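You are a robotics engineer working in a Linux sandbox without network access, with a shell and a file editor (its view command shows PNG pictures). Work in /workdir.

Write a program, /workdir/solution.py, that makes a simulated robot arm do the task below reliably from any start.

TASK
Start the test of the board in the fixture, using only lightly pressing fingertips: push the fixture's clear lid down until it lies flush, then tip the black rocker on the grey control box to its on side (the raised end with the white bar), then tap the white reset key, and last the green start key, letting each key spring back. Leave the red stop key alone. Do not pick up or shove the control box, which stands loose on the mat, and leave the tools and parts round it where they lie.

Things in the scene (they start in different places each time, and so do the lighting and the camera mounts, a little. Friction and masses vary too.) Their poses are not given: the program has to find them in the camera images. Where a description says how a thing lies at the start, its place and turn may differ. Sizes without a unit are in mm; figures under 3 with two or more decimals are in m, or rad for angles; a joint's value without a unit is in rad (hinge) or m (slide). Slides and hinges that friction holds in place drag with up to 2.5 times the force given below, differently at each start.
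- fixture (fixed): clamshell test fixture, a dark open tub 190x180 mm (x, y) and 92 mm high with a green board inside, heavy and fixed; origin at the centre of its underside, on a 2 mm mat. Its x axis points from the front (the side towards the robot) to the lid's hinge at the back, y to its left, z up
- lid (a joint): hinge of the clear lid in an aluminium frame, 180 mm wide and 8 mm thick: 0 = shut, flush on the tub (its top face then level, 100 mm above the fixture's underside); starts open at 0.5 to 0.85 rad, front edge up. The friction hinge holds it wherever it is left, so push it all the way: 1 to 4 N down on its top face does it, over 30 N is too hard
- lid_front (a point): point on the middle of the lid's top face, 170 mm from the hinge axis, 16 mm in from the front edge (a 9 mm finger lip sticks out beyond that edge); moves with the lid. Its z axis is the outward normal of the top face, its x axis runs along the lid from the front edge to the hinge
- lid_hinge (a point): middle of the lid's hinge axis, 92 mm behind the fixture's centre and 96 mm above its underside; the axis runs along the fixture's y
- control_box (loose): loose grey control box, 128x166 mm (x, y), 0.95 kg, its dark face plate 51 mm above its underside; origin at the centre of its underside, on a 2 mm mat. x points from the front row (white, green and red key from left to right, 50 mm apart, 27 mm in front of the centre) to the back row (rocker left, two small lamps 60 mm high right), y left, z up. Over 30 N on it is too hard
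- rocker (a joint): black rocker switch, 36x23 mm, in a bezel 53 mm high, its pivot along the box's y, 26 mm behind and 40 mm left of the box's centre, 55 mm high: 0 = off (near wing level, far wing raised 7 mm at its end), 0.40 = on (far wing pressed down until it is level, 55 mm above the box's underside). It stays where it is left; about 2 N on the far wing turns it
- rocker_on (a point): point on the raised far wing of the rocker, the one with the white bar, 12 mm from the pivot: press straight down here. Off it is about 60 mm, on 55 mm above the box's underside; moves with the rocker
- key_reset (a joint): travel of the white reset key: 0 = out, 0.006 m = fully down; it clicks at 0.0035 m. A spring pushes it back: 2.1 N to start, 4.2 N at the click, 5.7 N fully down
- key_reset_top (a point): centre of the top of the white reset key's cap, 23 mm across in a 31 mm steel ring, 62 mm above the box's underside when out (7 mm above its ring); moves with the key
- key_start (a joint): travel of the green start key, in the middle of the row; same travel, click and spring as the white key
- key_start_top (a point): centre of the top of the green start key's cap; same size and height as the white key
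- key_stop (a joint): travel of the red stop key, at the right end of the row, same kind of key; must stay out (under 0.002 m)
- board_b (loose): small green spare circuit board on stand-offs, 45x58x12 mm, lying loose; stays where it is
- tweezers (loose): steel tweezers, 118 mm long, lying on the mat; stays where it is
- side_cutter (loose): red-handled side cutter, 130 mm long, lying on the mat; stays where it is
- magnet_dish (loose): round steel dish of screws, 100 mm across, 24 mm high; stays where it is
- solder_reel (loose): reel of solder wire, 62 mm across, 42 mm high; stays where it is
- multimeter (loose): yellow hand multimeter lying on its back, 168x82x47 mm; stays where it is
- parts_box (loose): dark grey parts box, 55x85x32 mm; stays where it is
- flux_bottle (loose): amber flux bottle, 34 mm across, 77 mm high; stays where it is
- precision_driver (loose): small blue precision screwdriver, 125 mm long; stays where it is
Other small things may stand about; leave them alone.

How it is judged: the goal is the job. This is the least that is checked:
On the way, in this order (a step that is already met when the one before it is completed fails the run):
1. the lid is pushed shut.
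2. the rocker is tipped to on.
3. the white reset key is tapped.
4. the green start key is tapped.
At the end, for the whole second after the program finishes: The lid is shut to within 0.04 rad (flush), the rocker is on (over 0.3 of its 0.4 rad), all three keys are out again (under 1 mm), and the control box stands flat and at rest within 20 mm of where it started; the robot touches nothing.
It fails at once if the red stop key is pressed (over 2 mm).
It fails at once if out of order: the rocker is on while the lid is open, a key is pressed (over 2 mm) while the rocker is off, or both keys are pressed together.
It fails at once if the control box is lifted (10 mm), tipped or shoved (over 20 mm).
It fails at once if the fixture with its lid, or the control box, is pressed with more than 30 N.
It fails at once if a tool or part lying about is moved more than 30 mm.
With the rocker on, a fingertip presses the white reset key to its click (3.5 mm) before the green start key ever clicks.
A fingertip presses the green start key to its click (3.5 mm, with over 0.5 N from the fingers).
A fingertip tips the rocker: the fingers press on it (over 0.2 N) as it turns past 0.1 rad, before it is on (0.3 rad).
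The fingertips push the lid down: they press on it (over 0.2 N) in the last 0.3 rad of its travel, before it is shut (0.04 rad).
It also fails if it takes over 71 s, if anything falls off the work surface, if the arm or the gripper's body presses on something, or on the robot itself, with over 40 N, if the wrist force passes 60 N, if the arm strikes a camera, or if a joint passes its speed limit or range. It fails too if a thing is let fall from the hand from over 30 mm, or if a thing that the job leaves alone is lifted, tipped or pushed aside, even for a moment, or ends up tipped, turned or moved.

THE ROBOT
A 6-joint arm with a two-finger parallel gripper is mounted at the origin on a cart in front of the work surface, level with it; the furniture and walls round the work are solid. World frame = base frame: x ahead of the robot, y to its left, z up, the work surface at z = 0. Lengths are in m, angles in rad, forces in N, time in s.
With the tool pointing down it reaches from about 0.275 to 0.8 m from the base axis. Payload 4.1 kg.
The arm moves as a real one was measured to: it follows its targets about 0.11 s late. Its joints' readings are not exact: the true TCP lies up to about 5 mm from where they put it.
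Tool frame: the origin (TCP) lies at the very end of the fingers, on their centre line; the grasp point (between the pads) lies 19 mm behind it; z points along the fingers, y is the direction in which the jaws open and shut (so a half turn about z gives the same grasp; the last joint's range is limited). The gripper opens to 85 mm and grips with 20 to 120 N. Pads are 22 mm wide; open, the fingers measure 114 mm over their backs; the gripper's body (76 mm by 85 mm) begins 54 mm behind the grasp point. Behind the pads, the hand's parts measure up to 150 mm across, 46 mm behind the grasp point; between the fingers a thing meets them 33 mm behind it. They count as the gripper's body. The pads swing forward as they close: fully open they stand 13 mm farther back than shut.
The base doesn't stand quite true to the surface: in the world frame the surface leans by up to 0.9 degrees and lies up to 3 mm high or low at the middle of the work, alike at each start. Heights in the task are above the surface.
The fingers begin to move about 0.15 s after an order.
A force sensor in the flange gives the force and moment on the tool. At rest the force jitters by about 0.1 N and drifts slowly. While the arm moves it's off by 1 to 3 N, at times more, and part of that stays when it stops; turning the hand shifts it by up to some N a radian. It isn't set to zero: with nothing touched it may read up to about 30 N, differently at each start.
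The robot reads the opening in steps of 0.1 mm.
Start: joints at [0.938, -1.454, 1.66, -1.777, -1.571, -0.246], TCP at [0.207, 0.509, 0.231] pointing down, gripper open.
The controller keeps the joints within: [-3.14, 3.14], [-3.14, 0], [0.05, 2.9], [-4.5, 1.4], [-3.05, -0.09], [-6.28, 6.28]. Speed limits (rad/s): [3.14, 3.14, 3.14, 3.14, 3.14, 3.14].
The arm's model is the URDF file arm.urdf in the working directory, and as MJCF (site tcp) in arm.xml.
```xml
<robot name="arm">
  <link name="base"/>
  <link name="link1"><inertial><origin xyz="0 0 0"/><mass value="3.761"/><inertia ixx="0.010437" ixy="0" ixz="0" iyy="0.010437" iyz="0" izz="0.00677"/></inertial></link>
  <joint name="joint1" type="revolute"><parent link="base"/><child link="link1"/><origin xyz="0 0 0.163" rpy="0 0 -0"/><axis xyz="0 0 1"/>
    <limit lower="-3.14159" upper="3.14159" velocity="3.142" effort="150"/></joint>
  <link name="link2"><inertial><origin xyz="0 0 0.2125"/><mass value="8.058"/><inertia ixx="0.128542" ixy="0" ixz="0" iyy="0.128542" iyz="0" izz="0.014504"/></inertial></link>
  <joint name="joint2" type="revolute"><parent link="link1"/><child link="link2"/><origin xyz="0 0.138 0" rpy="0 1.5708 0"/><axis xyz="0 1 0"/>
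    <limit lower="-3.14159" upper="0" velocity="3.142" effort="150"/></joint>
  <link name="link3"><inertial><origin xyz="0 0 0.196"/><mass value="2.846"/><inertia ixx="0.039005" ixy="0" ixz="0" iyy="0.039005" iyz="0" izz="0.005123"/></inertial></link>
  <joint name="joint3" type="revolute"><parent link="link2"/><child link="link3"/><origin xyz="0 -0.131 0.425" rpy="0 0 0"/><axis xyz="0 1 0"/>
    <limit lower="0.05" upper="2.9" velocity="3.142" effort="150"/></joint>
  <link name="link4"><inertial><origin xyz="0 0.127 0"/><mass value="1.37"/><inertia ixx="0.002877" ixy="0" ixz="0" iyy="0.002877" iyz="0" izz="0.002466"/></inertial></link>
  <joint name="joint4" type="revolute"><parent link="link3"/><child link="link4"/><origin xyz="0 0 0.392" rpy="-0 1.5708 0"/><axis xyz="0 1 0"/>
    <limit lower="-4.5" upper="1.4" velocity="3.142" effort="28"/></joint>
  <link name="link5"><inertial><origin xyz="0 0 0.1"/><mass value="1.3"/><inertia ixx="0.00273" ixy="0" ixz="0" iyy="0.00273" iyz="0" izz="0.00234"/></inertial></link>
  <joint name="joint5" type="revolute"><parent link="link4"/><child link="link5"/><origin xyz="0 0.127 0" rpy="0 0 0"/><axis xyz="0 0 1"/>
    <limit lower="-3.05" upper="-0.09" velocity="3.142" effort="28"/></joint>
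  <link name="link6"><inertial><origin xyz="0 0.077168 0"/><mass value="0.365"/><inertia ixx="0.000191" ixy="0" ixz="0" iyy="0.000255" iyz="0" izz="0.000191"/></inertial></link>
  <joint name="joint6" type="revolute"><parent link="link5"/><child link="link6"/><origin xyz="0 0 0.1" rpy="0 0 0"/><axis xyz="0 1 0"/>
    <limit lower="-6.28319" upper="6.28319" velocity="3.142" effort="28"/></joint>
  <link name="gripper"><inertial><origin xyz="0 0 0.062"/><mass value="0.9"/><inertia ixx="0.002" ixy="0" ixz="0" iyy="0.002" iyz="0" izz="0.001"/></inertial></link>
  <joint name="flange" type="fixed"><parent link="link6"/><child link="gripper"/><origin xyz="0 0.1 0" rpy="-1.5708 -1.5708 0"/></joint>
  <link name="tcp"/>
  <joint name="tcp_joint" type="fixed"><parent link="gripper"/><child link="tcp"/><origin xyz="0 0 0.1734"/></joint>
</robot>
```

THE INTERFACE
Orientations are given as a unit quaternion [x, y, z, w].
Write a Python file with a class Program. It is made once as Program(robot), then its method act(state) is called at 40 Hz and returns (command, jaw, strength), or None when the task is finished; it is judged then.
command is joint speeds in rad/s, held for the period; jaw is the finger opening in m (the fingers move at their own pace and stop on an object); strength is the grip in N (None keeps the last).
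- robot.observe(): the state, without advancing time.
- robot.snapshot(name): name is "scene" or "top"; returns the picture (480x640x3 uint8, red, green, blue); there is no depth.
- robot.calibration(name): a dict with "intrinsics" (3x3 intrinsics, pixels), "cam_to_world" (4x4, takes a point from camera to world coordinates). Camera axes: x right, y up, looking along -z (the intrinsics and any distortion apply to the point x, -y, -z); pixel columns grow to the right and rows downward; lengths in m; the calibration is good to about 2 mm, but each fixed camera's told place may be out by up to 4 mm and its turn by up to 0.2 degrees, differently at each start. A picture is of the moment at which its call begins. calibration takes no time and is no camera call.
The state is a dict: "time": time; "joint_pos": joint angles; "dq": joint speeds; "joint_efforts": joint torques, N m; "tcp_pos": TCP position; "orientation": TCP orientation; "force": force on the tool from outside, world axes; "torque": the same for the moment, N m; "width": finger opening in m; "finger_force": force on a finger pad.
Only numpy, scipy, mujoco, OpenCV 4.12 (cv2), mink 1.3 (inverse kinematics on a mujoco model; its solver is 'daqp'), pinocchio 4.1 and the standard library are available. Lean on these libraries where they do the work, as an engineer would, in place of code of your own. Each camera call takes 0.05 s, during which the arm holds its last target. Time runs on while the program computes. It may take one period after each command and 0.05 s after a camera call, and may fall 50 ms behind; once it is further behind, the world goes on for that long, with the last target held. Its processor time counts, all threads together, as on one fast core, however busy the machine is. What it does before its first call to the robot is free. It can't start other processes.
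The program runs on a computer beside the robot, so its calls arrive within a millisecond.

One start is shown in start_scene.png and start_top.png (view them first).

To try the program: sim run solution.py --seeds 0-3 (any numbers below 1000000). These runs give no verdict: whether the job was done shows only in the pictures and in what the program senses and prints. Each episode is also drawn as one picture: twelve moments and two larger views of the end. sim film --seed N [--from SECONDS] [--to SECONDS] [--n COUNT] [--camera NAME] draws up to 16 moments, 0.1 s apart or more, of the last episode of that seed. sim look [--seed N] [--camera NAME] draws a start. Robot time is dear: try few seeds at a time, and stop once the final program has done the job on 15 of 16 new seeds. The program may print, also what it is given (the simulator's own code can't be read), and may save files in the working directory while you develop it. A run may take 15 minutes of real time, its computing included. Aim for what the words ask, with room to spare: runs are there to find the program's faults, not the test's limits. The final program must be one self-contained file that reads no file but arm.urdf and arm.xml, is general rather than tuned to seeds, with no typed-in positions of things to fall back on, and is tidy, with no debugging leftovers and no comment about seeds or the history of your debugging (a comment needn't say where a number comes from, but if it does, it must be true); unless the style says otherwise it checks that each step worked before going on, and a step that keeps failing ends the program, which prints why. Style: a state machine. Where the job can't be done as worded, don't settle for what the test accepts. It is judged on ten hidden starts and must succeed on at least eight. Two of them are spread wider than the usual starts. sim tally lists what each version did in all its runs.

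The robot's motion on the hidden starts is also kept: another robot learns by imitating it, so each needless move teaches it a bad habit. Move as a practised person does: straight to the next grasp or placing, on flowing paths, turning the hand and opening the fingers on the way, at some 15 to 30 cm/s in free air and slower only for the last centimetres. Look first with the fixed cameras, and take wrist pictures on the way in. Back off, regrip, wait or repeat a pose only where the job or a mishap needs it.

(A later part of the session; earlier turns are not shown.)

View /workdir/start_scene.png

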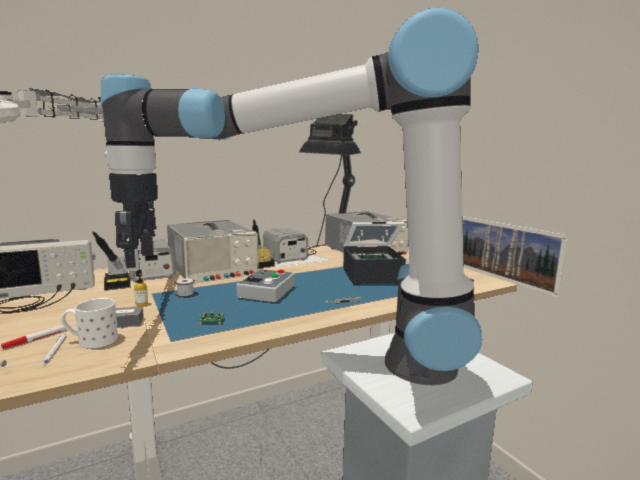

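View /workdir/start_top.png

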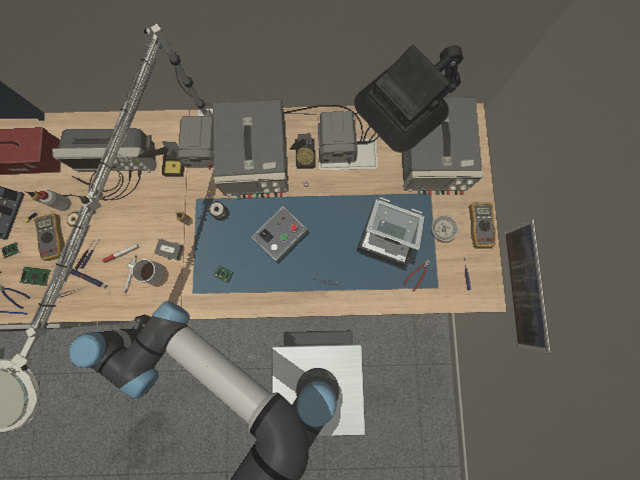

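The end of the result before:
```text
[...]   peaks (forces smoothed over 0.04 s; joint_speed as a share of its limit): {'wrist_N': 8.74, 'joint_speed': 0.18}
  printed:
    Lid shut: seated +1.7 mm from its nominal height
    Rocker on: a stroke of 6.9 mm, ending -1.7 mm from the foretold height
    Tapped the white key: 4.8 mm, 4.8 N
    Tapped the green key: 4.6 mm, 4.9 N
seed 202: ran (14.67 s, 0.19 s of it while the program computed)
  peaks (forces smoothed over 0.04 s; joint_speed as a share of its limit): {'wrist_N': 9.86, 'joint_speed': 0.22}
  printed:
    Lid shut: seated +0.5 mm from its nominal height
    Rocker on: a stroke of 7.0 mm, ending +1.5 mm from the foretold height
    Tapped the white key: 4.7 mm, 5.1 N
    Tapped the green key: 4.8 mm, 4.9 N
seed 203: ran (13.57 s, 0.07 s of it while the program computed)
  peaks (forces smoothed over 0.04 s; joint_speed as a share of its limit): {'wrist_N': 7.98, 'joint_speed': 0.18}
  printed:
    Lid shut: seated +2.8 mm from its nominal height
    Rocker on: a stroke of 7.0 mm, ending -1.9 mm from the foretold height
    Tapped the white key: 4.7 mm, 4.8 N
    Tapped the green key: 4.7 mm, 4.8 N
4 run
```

```bash
cd /workdir; sim run solution.py --seeds 204-209 | grep -v drawn;  sim run solution.py --seeds 210-215 | grep -v drawn
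python - <<'E'
import cv2,glob,numpy as np
fs=[sorted(glob.glob(f'pics/film_*_{s}.png'))[-1] for s in range(200,216)]
ims=[cv2.imread(f)[675:] for f in fs];print(fs[-1])
ims=[cv2.resize(np.hstack([i[160:300,160:480],i[190:330,730:1000]]),None,fx=1.1,fy=1.1,interpolation=cv2.INTER_CUBIC) for i in ims]+[None]*2
ims[-1]=ims[-2]=np.zeros_like(ims[0])
cv2.imwrite('m.png',np.vstack([np.hstack(ims[i:i+3]) for i in range(0,18,3)]));cv2.imwrite('m2.png',cv2.imread(fs[2]))
E
```

View /workdir/m.png

View /workdir/m2.png

```text
seed 204: ran (14.79 s, 0.14 s of it while the program computed)
  peaks (forces smoothed over 0.04 s; joint_speed as a share of its limit): {'wrist_N': 11.34, 'joint_speed': 0.28}
  printed:
    Lid shut: seated +0.5 mm from its nominal height
    Rocker on: a stroke of 7.1 mm, ending +2.5 mm from the foretold height
    Tapped the white key: 4.7 mm, 5.4 N
    Tapped the green key: 4.7 mm, 5.0 N
seed 205: ran (14.72 s, 0.12 s of it while the program computed)
  peaks (forces smoothed over 0.04 s; joint_speed as a share of its limit): {'wrist_N': 10.09, 'joint_speed': 0.34}
  printed:
    Lid shut: seated +1.1 mm from its nominal height
    Rocker on: a stroke of 7.1 mm, ending +0.3 mm from the foretold height
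    Tapped the white key: 4.6 mm, 4.7 N
    Tapped the green key: 4.7 mm, 5.3 N
seed 206: ran (13.62 s, 0.12 s of it while the program computed)
  peaks (forces smoothed over 0.04 s; joint_speed as a share of its limit): {'wrist_N': 10.68, 'joint_speed': 0.3}
  printed:
    Lid shut: seated +3.0 mm from its nominal height
    Rocker on: a stroke of 6.8 mm, ending -1.9 mm from the foretold height
    Tapped the white key: 4.6 mm, 5.0 N
    Tapped the green key: 4.6 mm, 5.1 N
seed 207: ran (13.69 s, 0.09 s of it while the program computed)
  peaks (forces smoothed over 0.04 s; joint_speed as a share of its limit): {'wrist_N': 10.09, 'joint_speed': 0.19}
  printed:
    Lid shut: seated +3.8 mm from its nominal height
    Rocker on: a stroke of 7.0 mm, ending -2.9 mm from the foretold height
    Tapped the white key: 4.8 mm, 5.4 N
    Tapped the green key: 4.6 mm, 5.0 N
seed 208: ran (13.57 s, 0.15 s of it while the program computed)
  peaks (forces smoothed over 0.04 s; joint_speed as a share of its limit): {'wrist_N': 8.94, 'joint_speed': 0.19}
  printed:
    Lid shut: seated +1.5 mm from its nominal height
    Rocker on: a stroke of 7.2 mm, ending -0.9 mm from the foretold height
    Tapped the white key: 4.7 mm, 5.6 N
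    Tapped the green key: 4.7 mm, 4.3 N
seed 209: ran (14.84 s, 0.17 s of it while the program computed)
  peaks (forces smoothed over 0.04 s; joint_speed as a share of its limit): {'wrist_N': 8.29, 'joint_speed': 0.2}
  printed:
    Lid shut: seated +3.0 mm from its nominal height
    Rocker on: a stroke of 7.1 mm, ending -3.1 mm from the foretold height
    Tapped the white key: 4.8 mm, 5.6 N
    Tapped the green key: 4.6 mm, 5.1 N
6 run
seed 210: ran (13.37 s, 0.12 s of it while the program computed)
  peaks (forces smoothed over 0.04 s; joint_speed as a share of its limit): {'wrist_N': 10.13, 'joint_speed': 0.23}
  printed:
    Lid shut: seated +2.3 mm from its nominal height
    Rocker on: a stroke of 7.0 mm, ending -0.2 mm from the foretold height
    Tapped the white key: 4.6 mm, 5.3 N
    Tapped the green key: 4.6 mm, 4.7 N
seed 211: ran (13.52 s, 0.12 s of it while the program computed)
  peaks (forces smoothed over 0.04 s; joint_speed as a share of its limit): {'wrist_N': 10.03, 'joint_speed': 0.21}
  printed:
    Lid shut: seated +2.8 mm from its nominal height
    Rocker on: a stroke of 7.1 mm, ending -0.8 mm from the foretold height
    Tapped the white key: 4.7 mm, 5.0 N
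    Tapped the green key: 4.7 mm, 4.7 N
seed 212: ran (14.31 s, 0.11 s of it while the program computed)
  peaks (forces smoothed over 0.04 s; joint_speed as a share of its limit): {'wrist_N': 9.91, 'joint_speed': 0.3}
  printed:
    Lid shut: seated +2.3 mm from its nominal height
    Rocker on: a stroke of 7.1 mm, ending -1.7 mm from the foretold height
    Tapped the white key: 4.8 mm, 5.2 N
    Tapped the green key: 4.8 mm, 5.1 N
seed 213: ran (14.29 s, 0.14 s of it while the program computed)
  peaks (forces smoothed over 0.04 s; joint_speed as a share of its limit): {'wrist_N': 8.14, 'joint_speed': 0.19}
  printed:
    Lid shut: seated +2.8 mm from its nominal height
    Rocker on: a stroke of 6.9 mm, ending -2.6 mm from the foretold height
    Tapped the white key: 4.7 mm, 5.2 N
    Tapped the green key: 4.6 mm, 5.0 N
seed 214: ran (13.87 s, 0.1 s of it while the program computed)
  peaks (forces smoothed over 0.04 s; joint_speed as a share of its limit): {'wrist_N': 9.65, 'joint_speed': 0.25}
  printed:
    Lid shut: seated +3.0 mm from its nominal height
    Rocker on: a stroke of 7.0 mm, ending -1.8 mm from the foretold height
    Tapped the white key: 4.7 mm, 4.3 N
    Tapped the green key: 4.7 mm, 5.1 N
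seed 215: ran (14.39 s, 0.09 s of it while the program computed)
  peaks (forces smoothed over 0.04 s; joint_speed as a share of its limit): {'wrist_N': 9.69, 'joint_speed': 0.25}
  printed:
    Lid shut: seated +1.7 mm from its nominal height
    Rocker on: a stroke of 7.1 mm, ending +0.8 mm from the foretold height
    Tapped the white key: 4.7 mm, 5.3 N
    Tapped the green key: 4.7 mm, 4.9 N
6 run
pics/film_72_215.png
```

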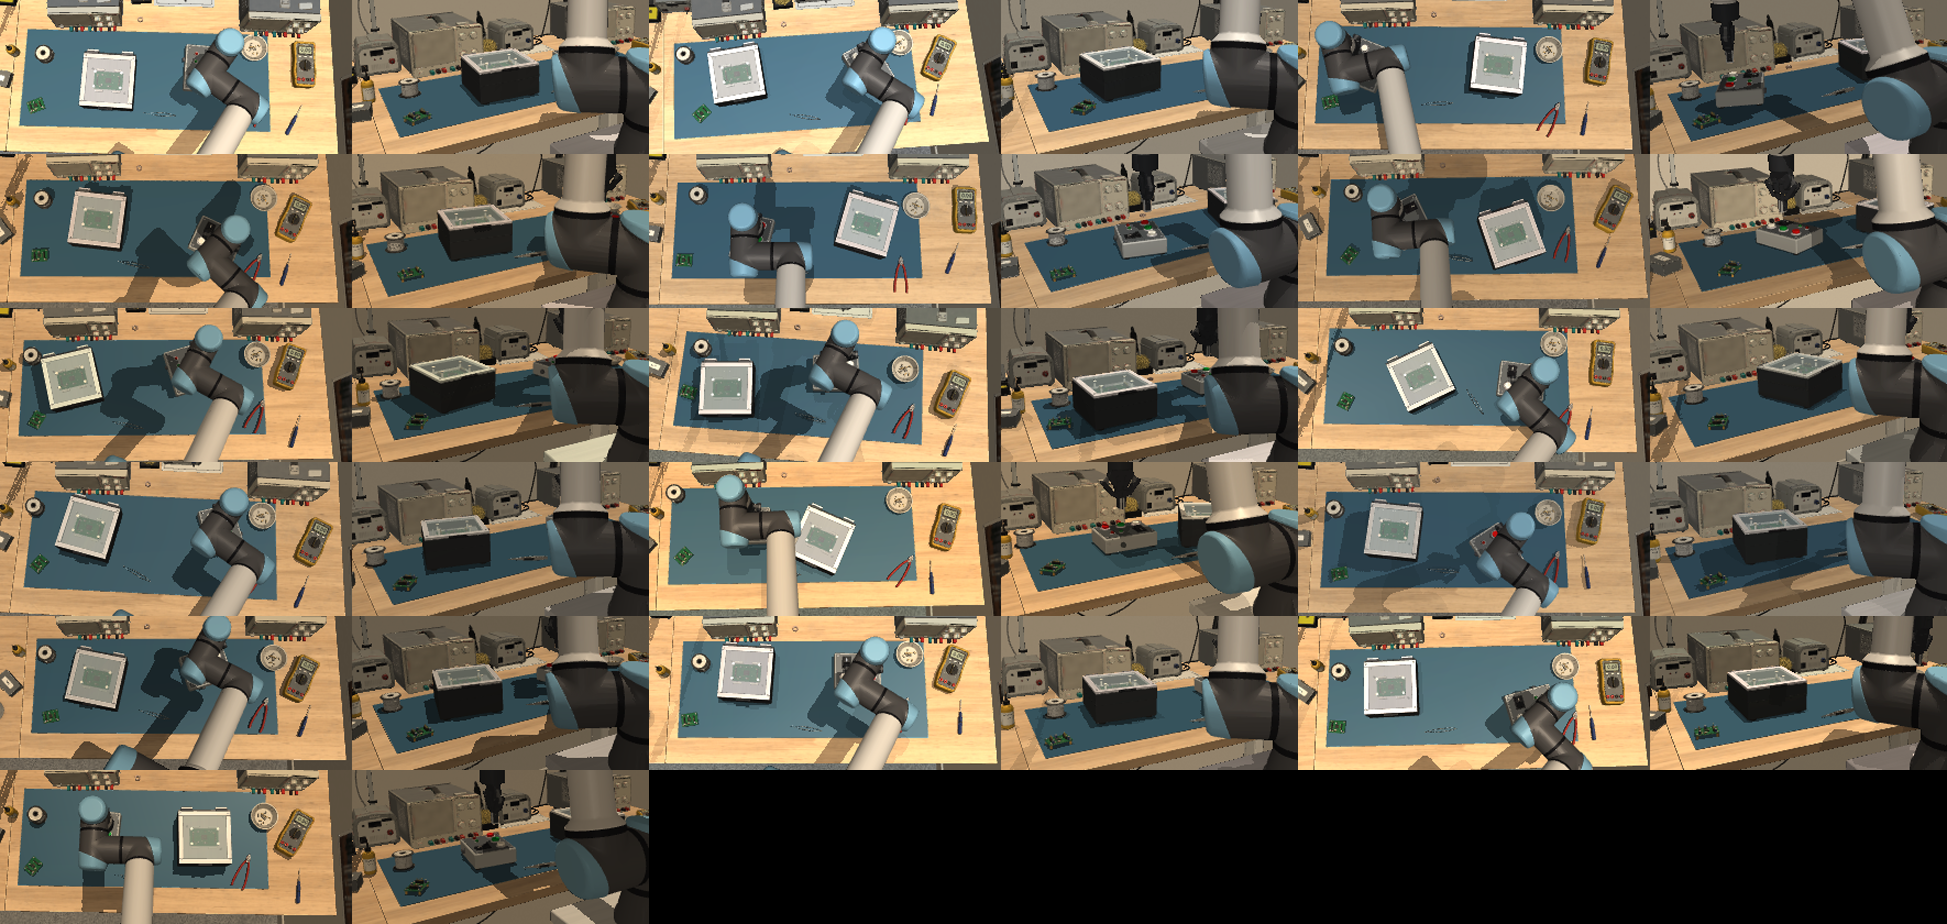

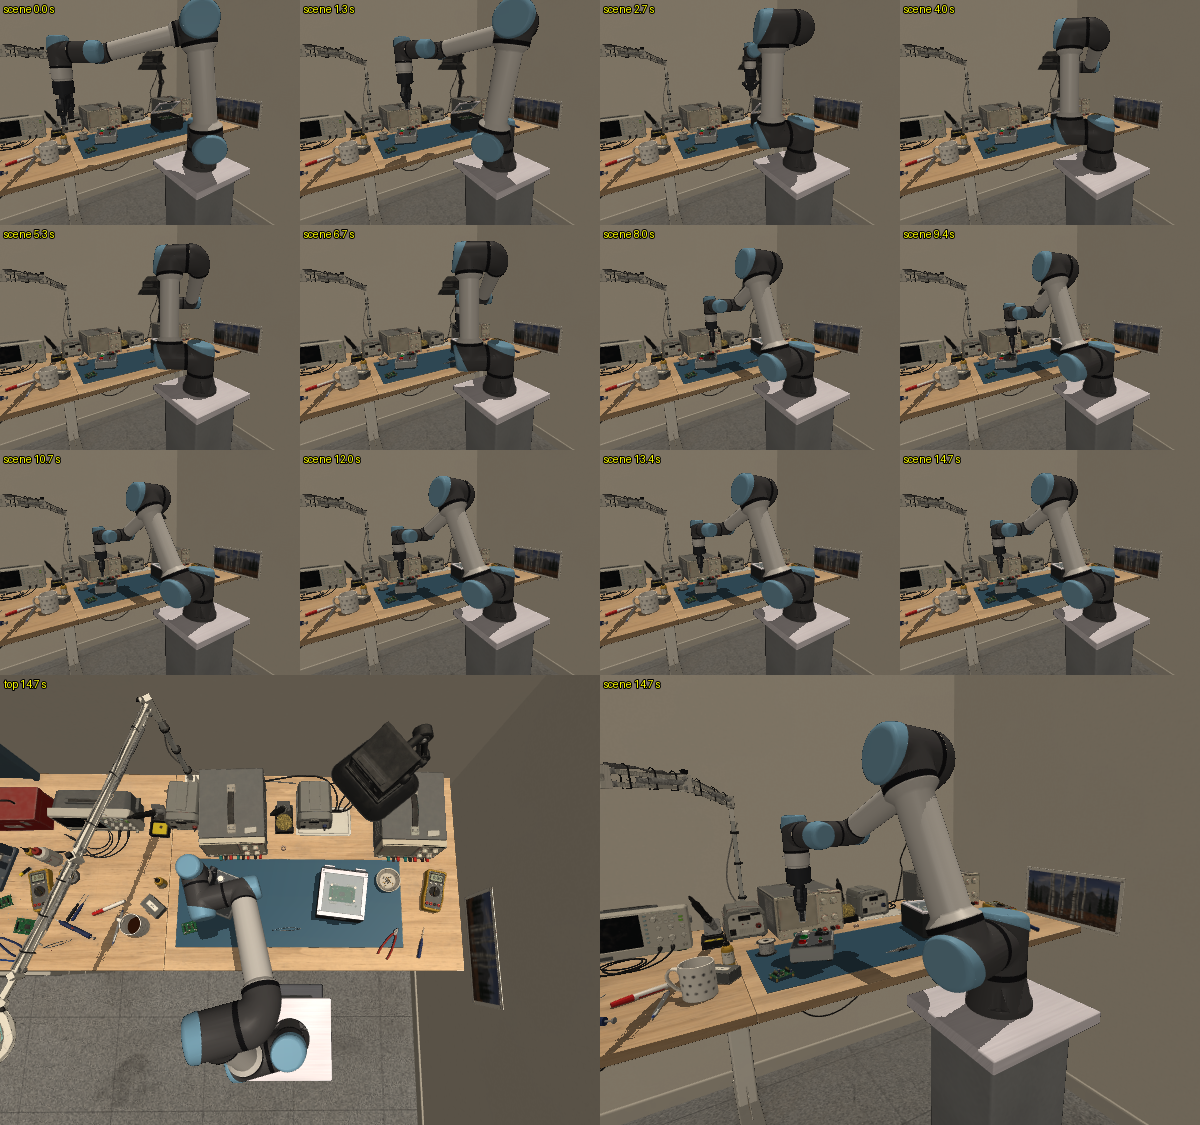

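```bash
cd /workdir; mkdir -p dev; mv t[1-5].py probe.py dev.py vis.py show.py exp.py plot*.py logger.py offline.py robust.py keep.py away.py err.py gt.py cap.py m.png m2.png data logs gt dev/; rm -rf __pycache__; ls; sim tally
```

```text
arm.urdf
arm.xml
dev
pics
solution.py
start_scene.png
start_top.png
versions 1-2: 16 runs
version 3, t1.py: 2 runs, on seeds 0,2; peak wrist force 26 N, highest fall 0 mm, largest shift of a thing to be left alone 0 mm
version 4, t2.py: 4 runs, on seeds 0-3; peak wrist force 9 N, highest fall 0 mm, largest shift of a thing to be left alone 0 mm
version 5, t3.py: 2 runs, on seeds 4,8; peak wrist force 10 N, highest fall 0 mm, largest shift of a thing to be left alone 0 mm
version 6, t4.py: 2 runs, on seeds 4,8; peak wrist force 16 N, highest fall 0 mm, largest shift of a thing to be left alone 0 mm
version 7, t5.py: 5 runs, on seeds 0,3-4,8,15; peak wrist force 6 N, highest fall 0 mm, largest shift of a thing to be left alone 0 mm
version 8, t3.py: 2 runs, on seeds 4,8; peak wrist force 18 N, highest fall 0 mm, largest shift of a thing to be left alone 0 mm
version 9, t4.py: 2 runs, on seeds 4,8; peak wrist force 13 N, highest fall 0 mm, largest shift of a thing to be left alone 0 mm
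version 10, t3.py: 1 runs, on seeds 8; peak wrist force 10 N, highest fall 0 mm, largest shift of a thing to be left alone 0 mm
version 11, t4.py: 1 runs, on seeds 4; peak wrist force 11 N, highest fall 0 mm, largest shift of a thing to be left alone 0 mm
version 12, solution.py: 16 runs, on seeds 100-115; peak wrist force 9 N, highest fall 0 mm, largest shift of a thing to be left alone 0 mm
version 13, t2.py: 3 runs, on seeds 3,104,113; peak wrist force 8 N, highest fall 0 mm, largest shift of a thing to be left alone 0 mm
version 14, solution.py as it stands: 16 runs, on seeds 200-215; peak wrist force 11 N, highest fall 0 mm, largest shift of a thing to be left alone 0 mm
```

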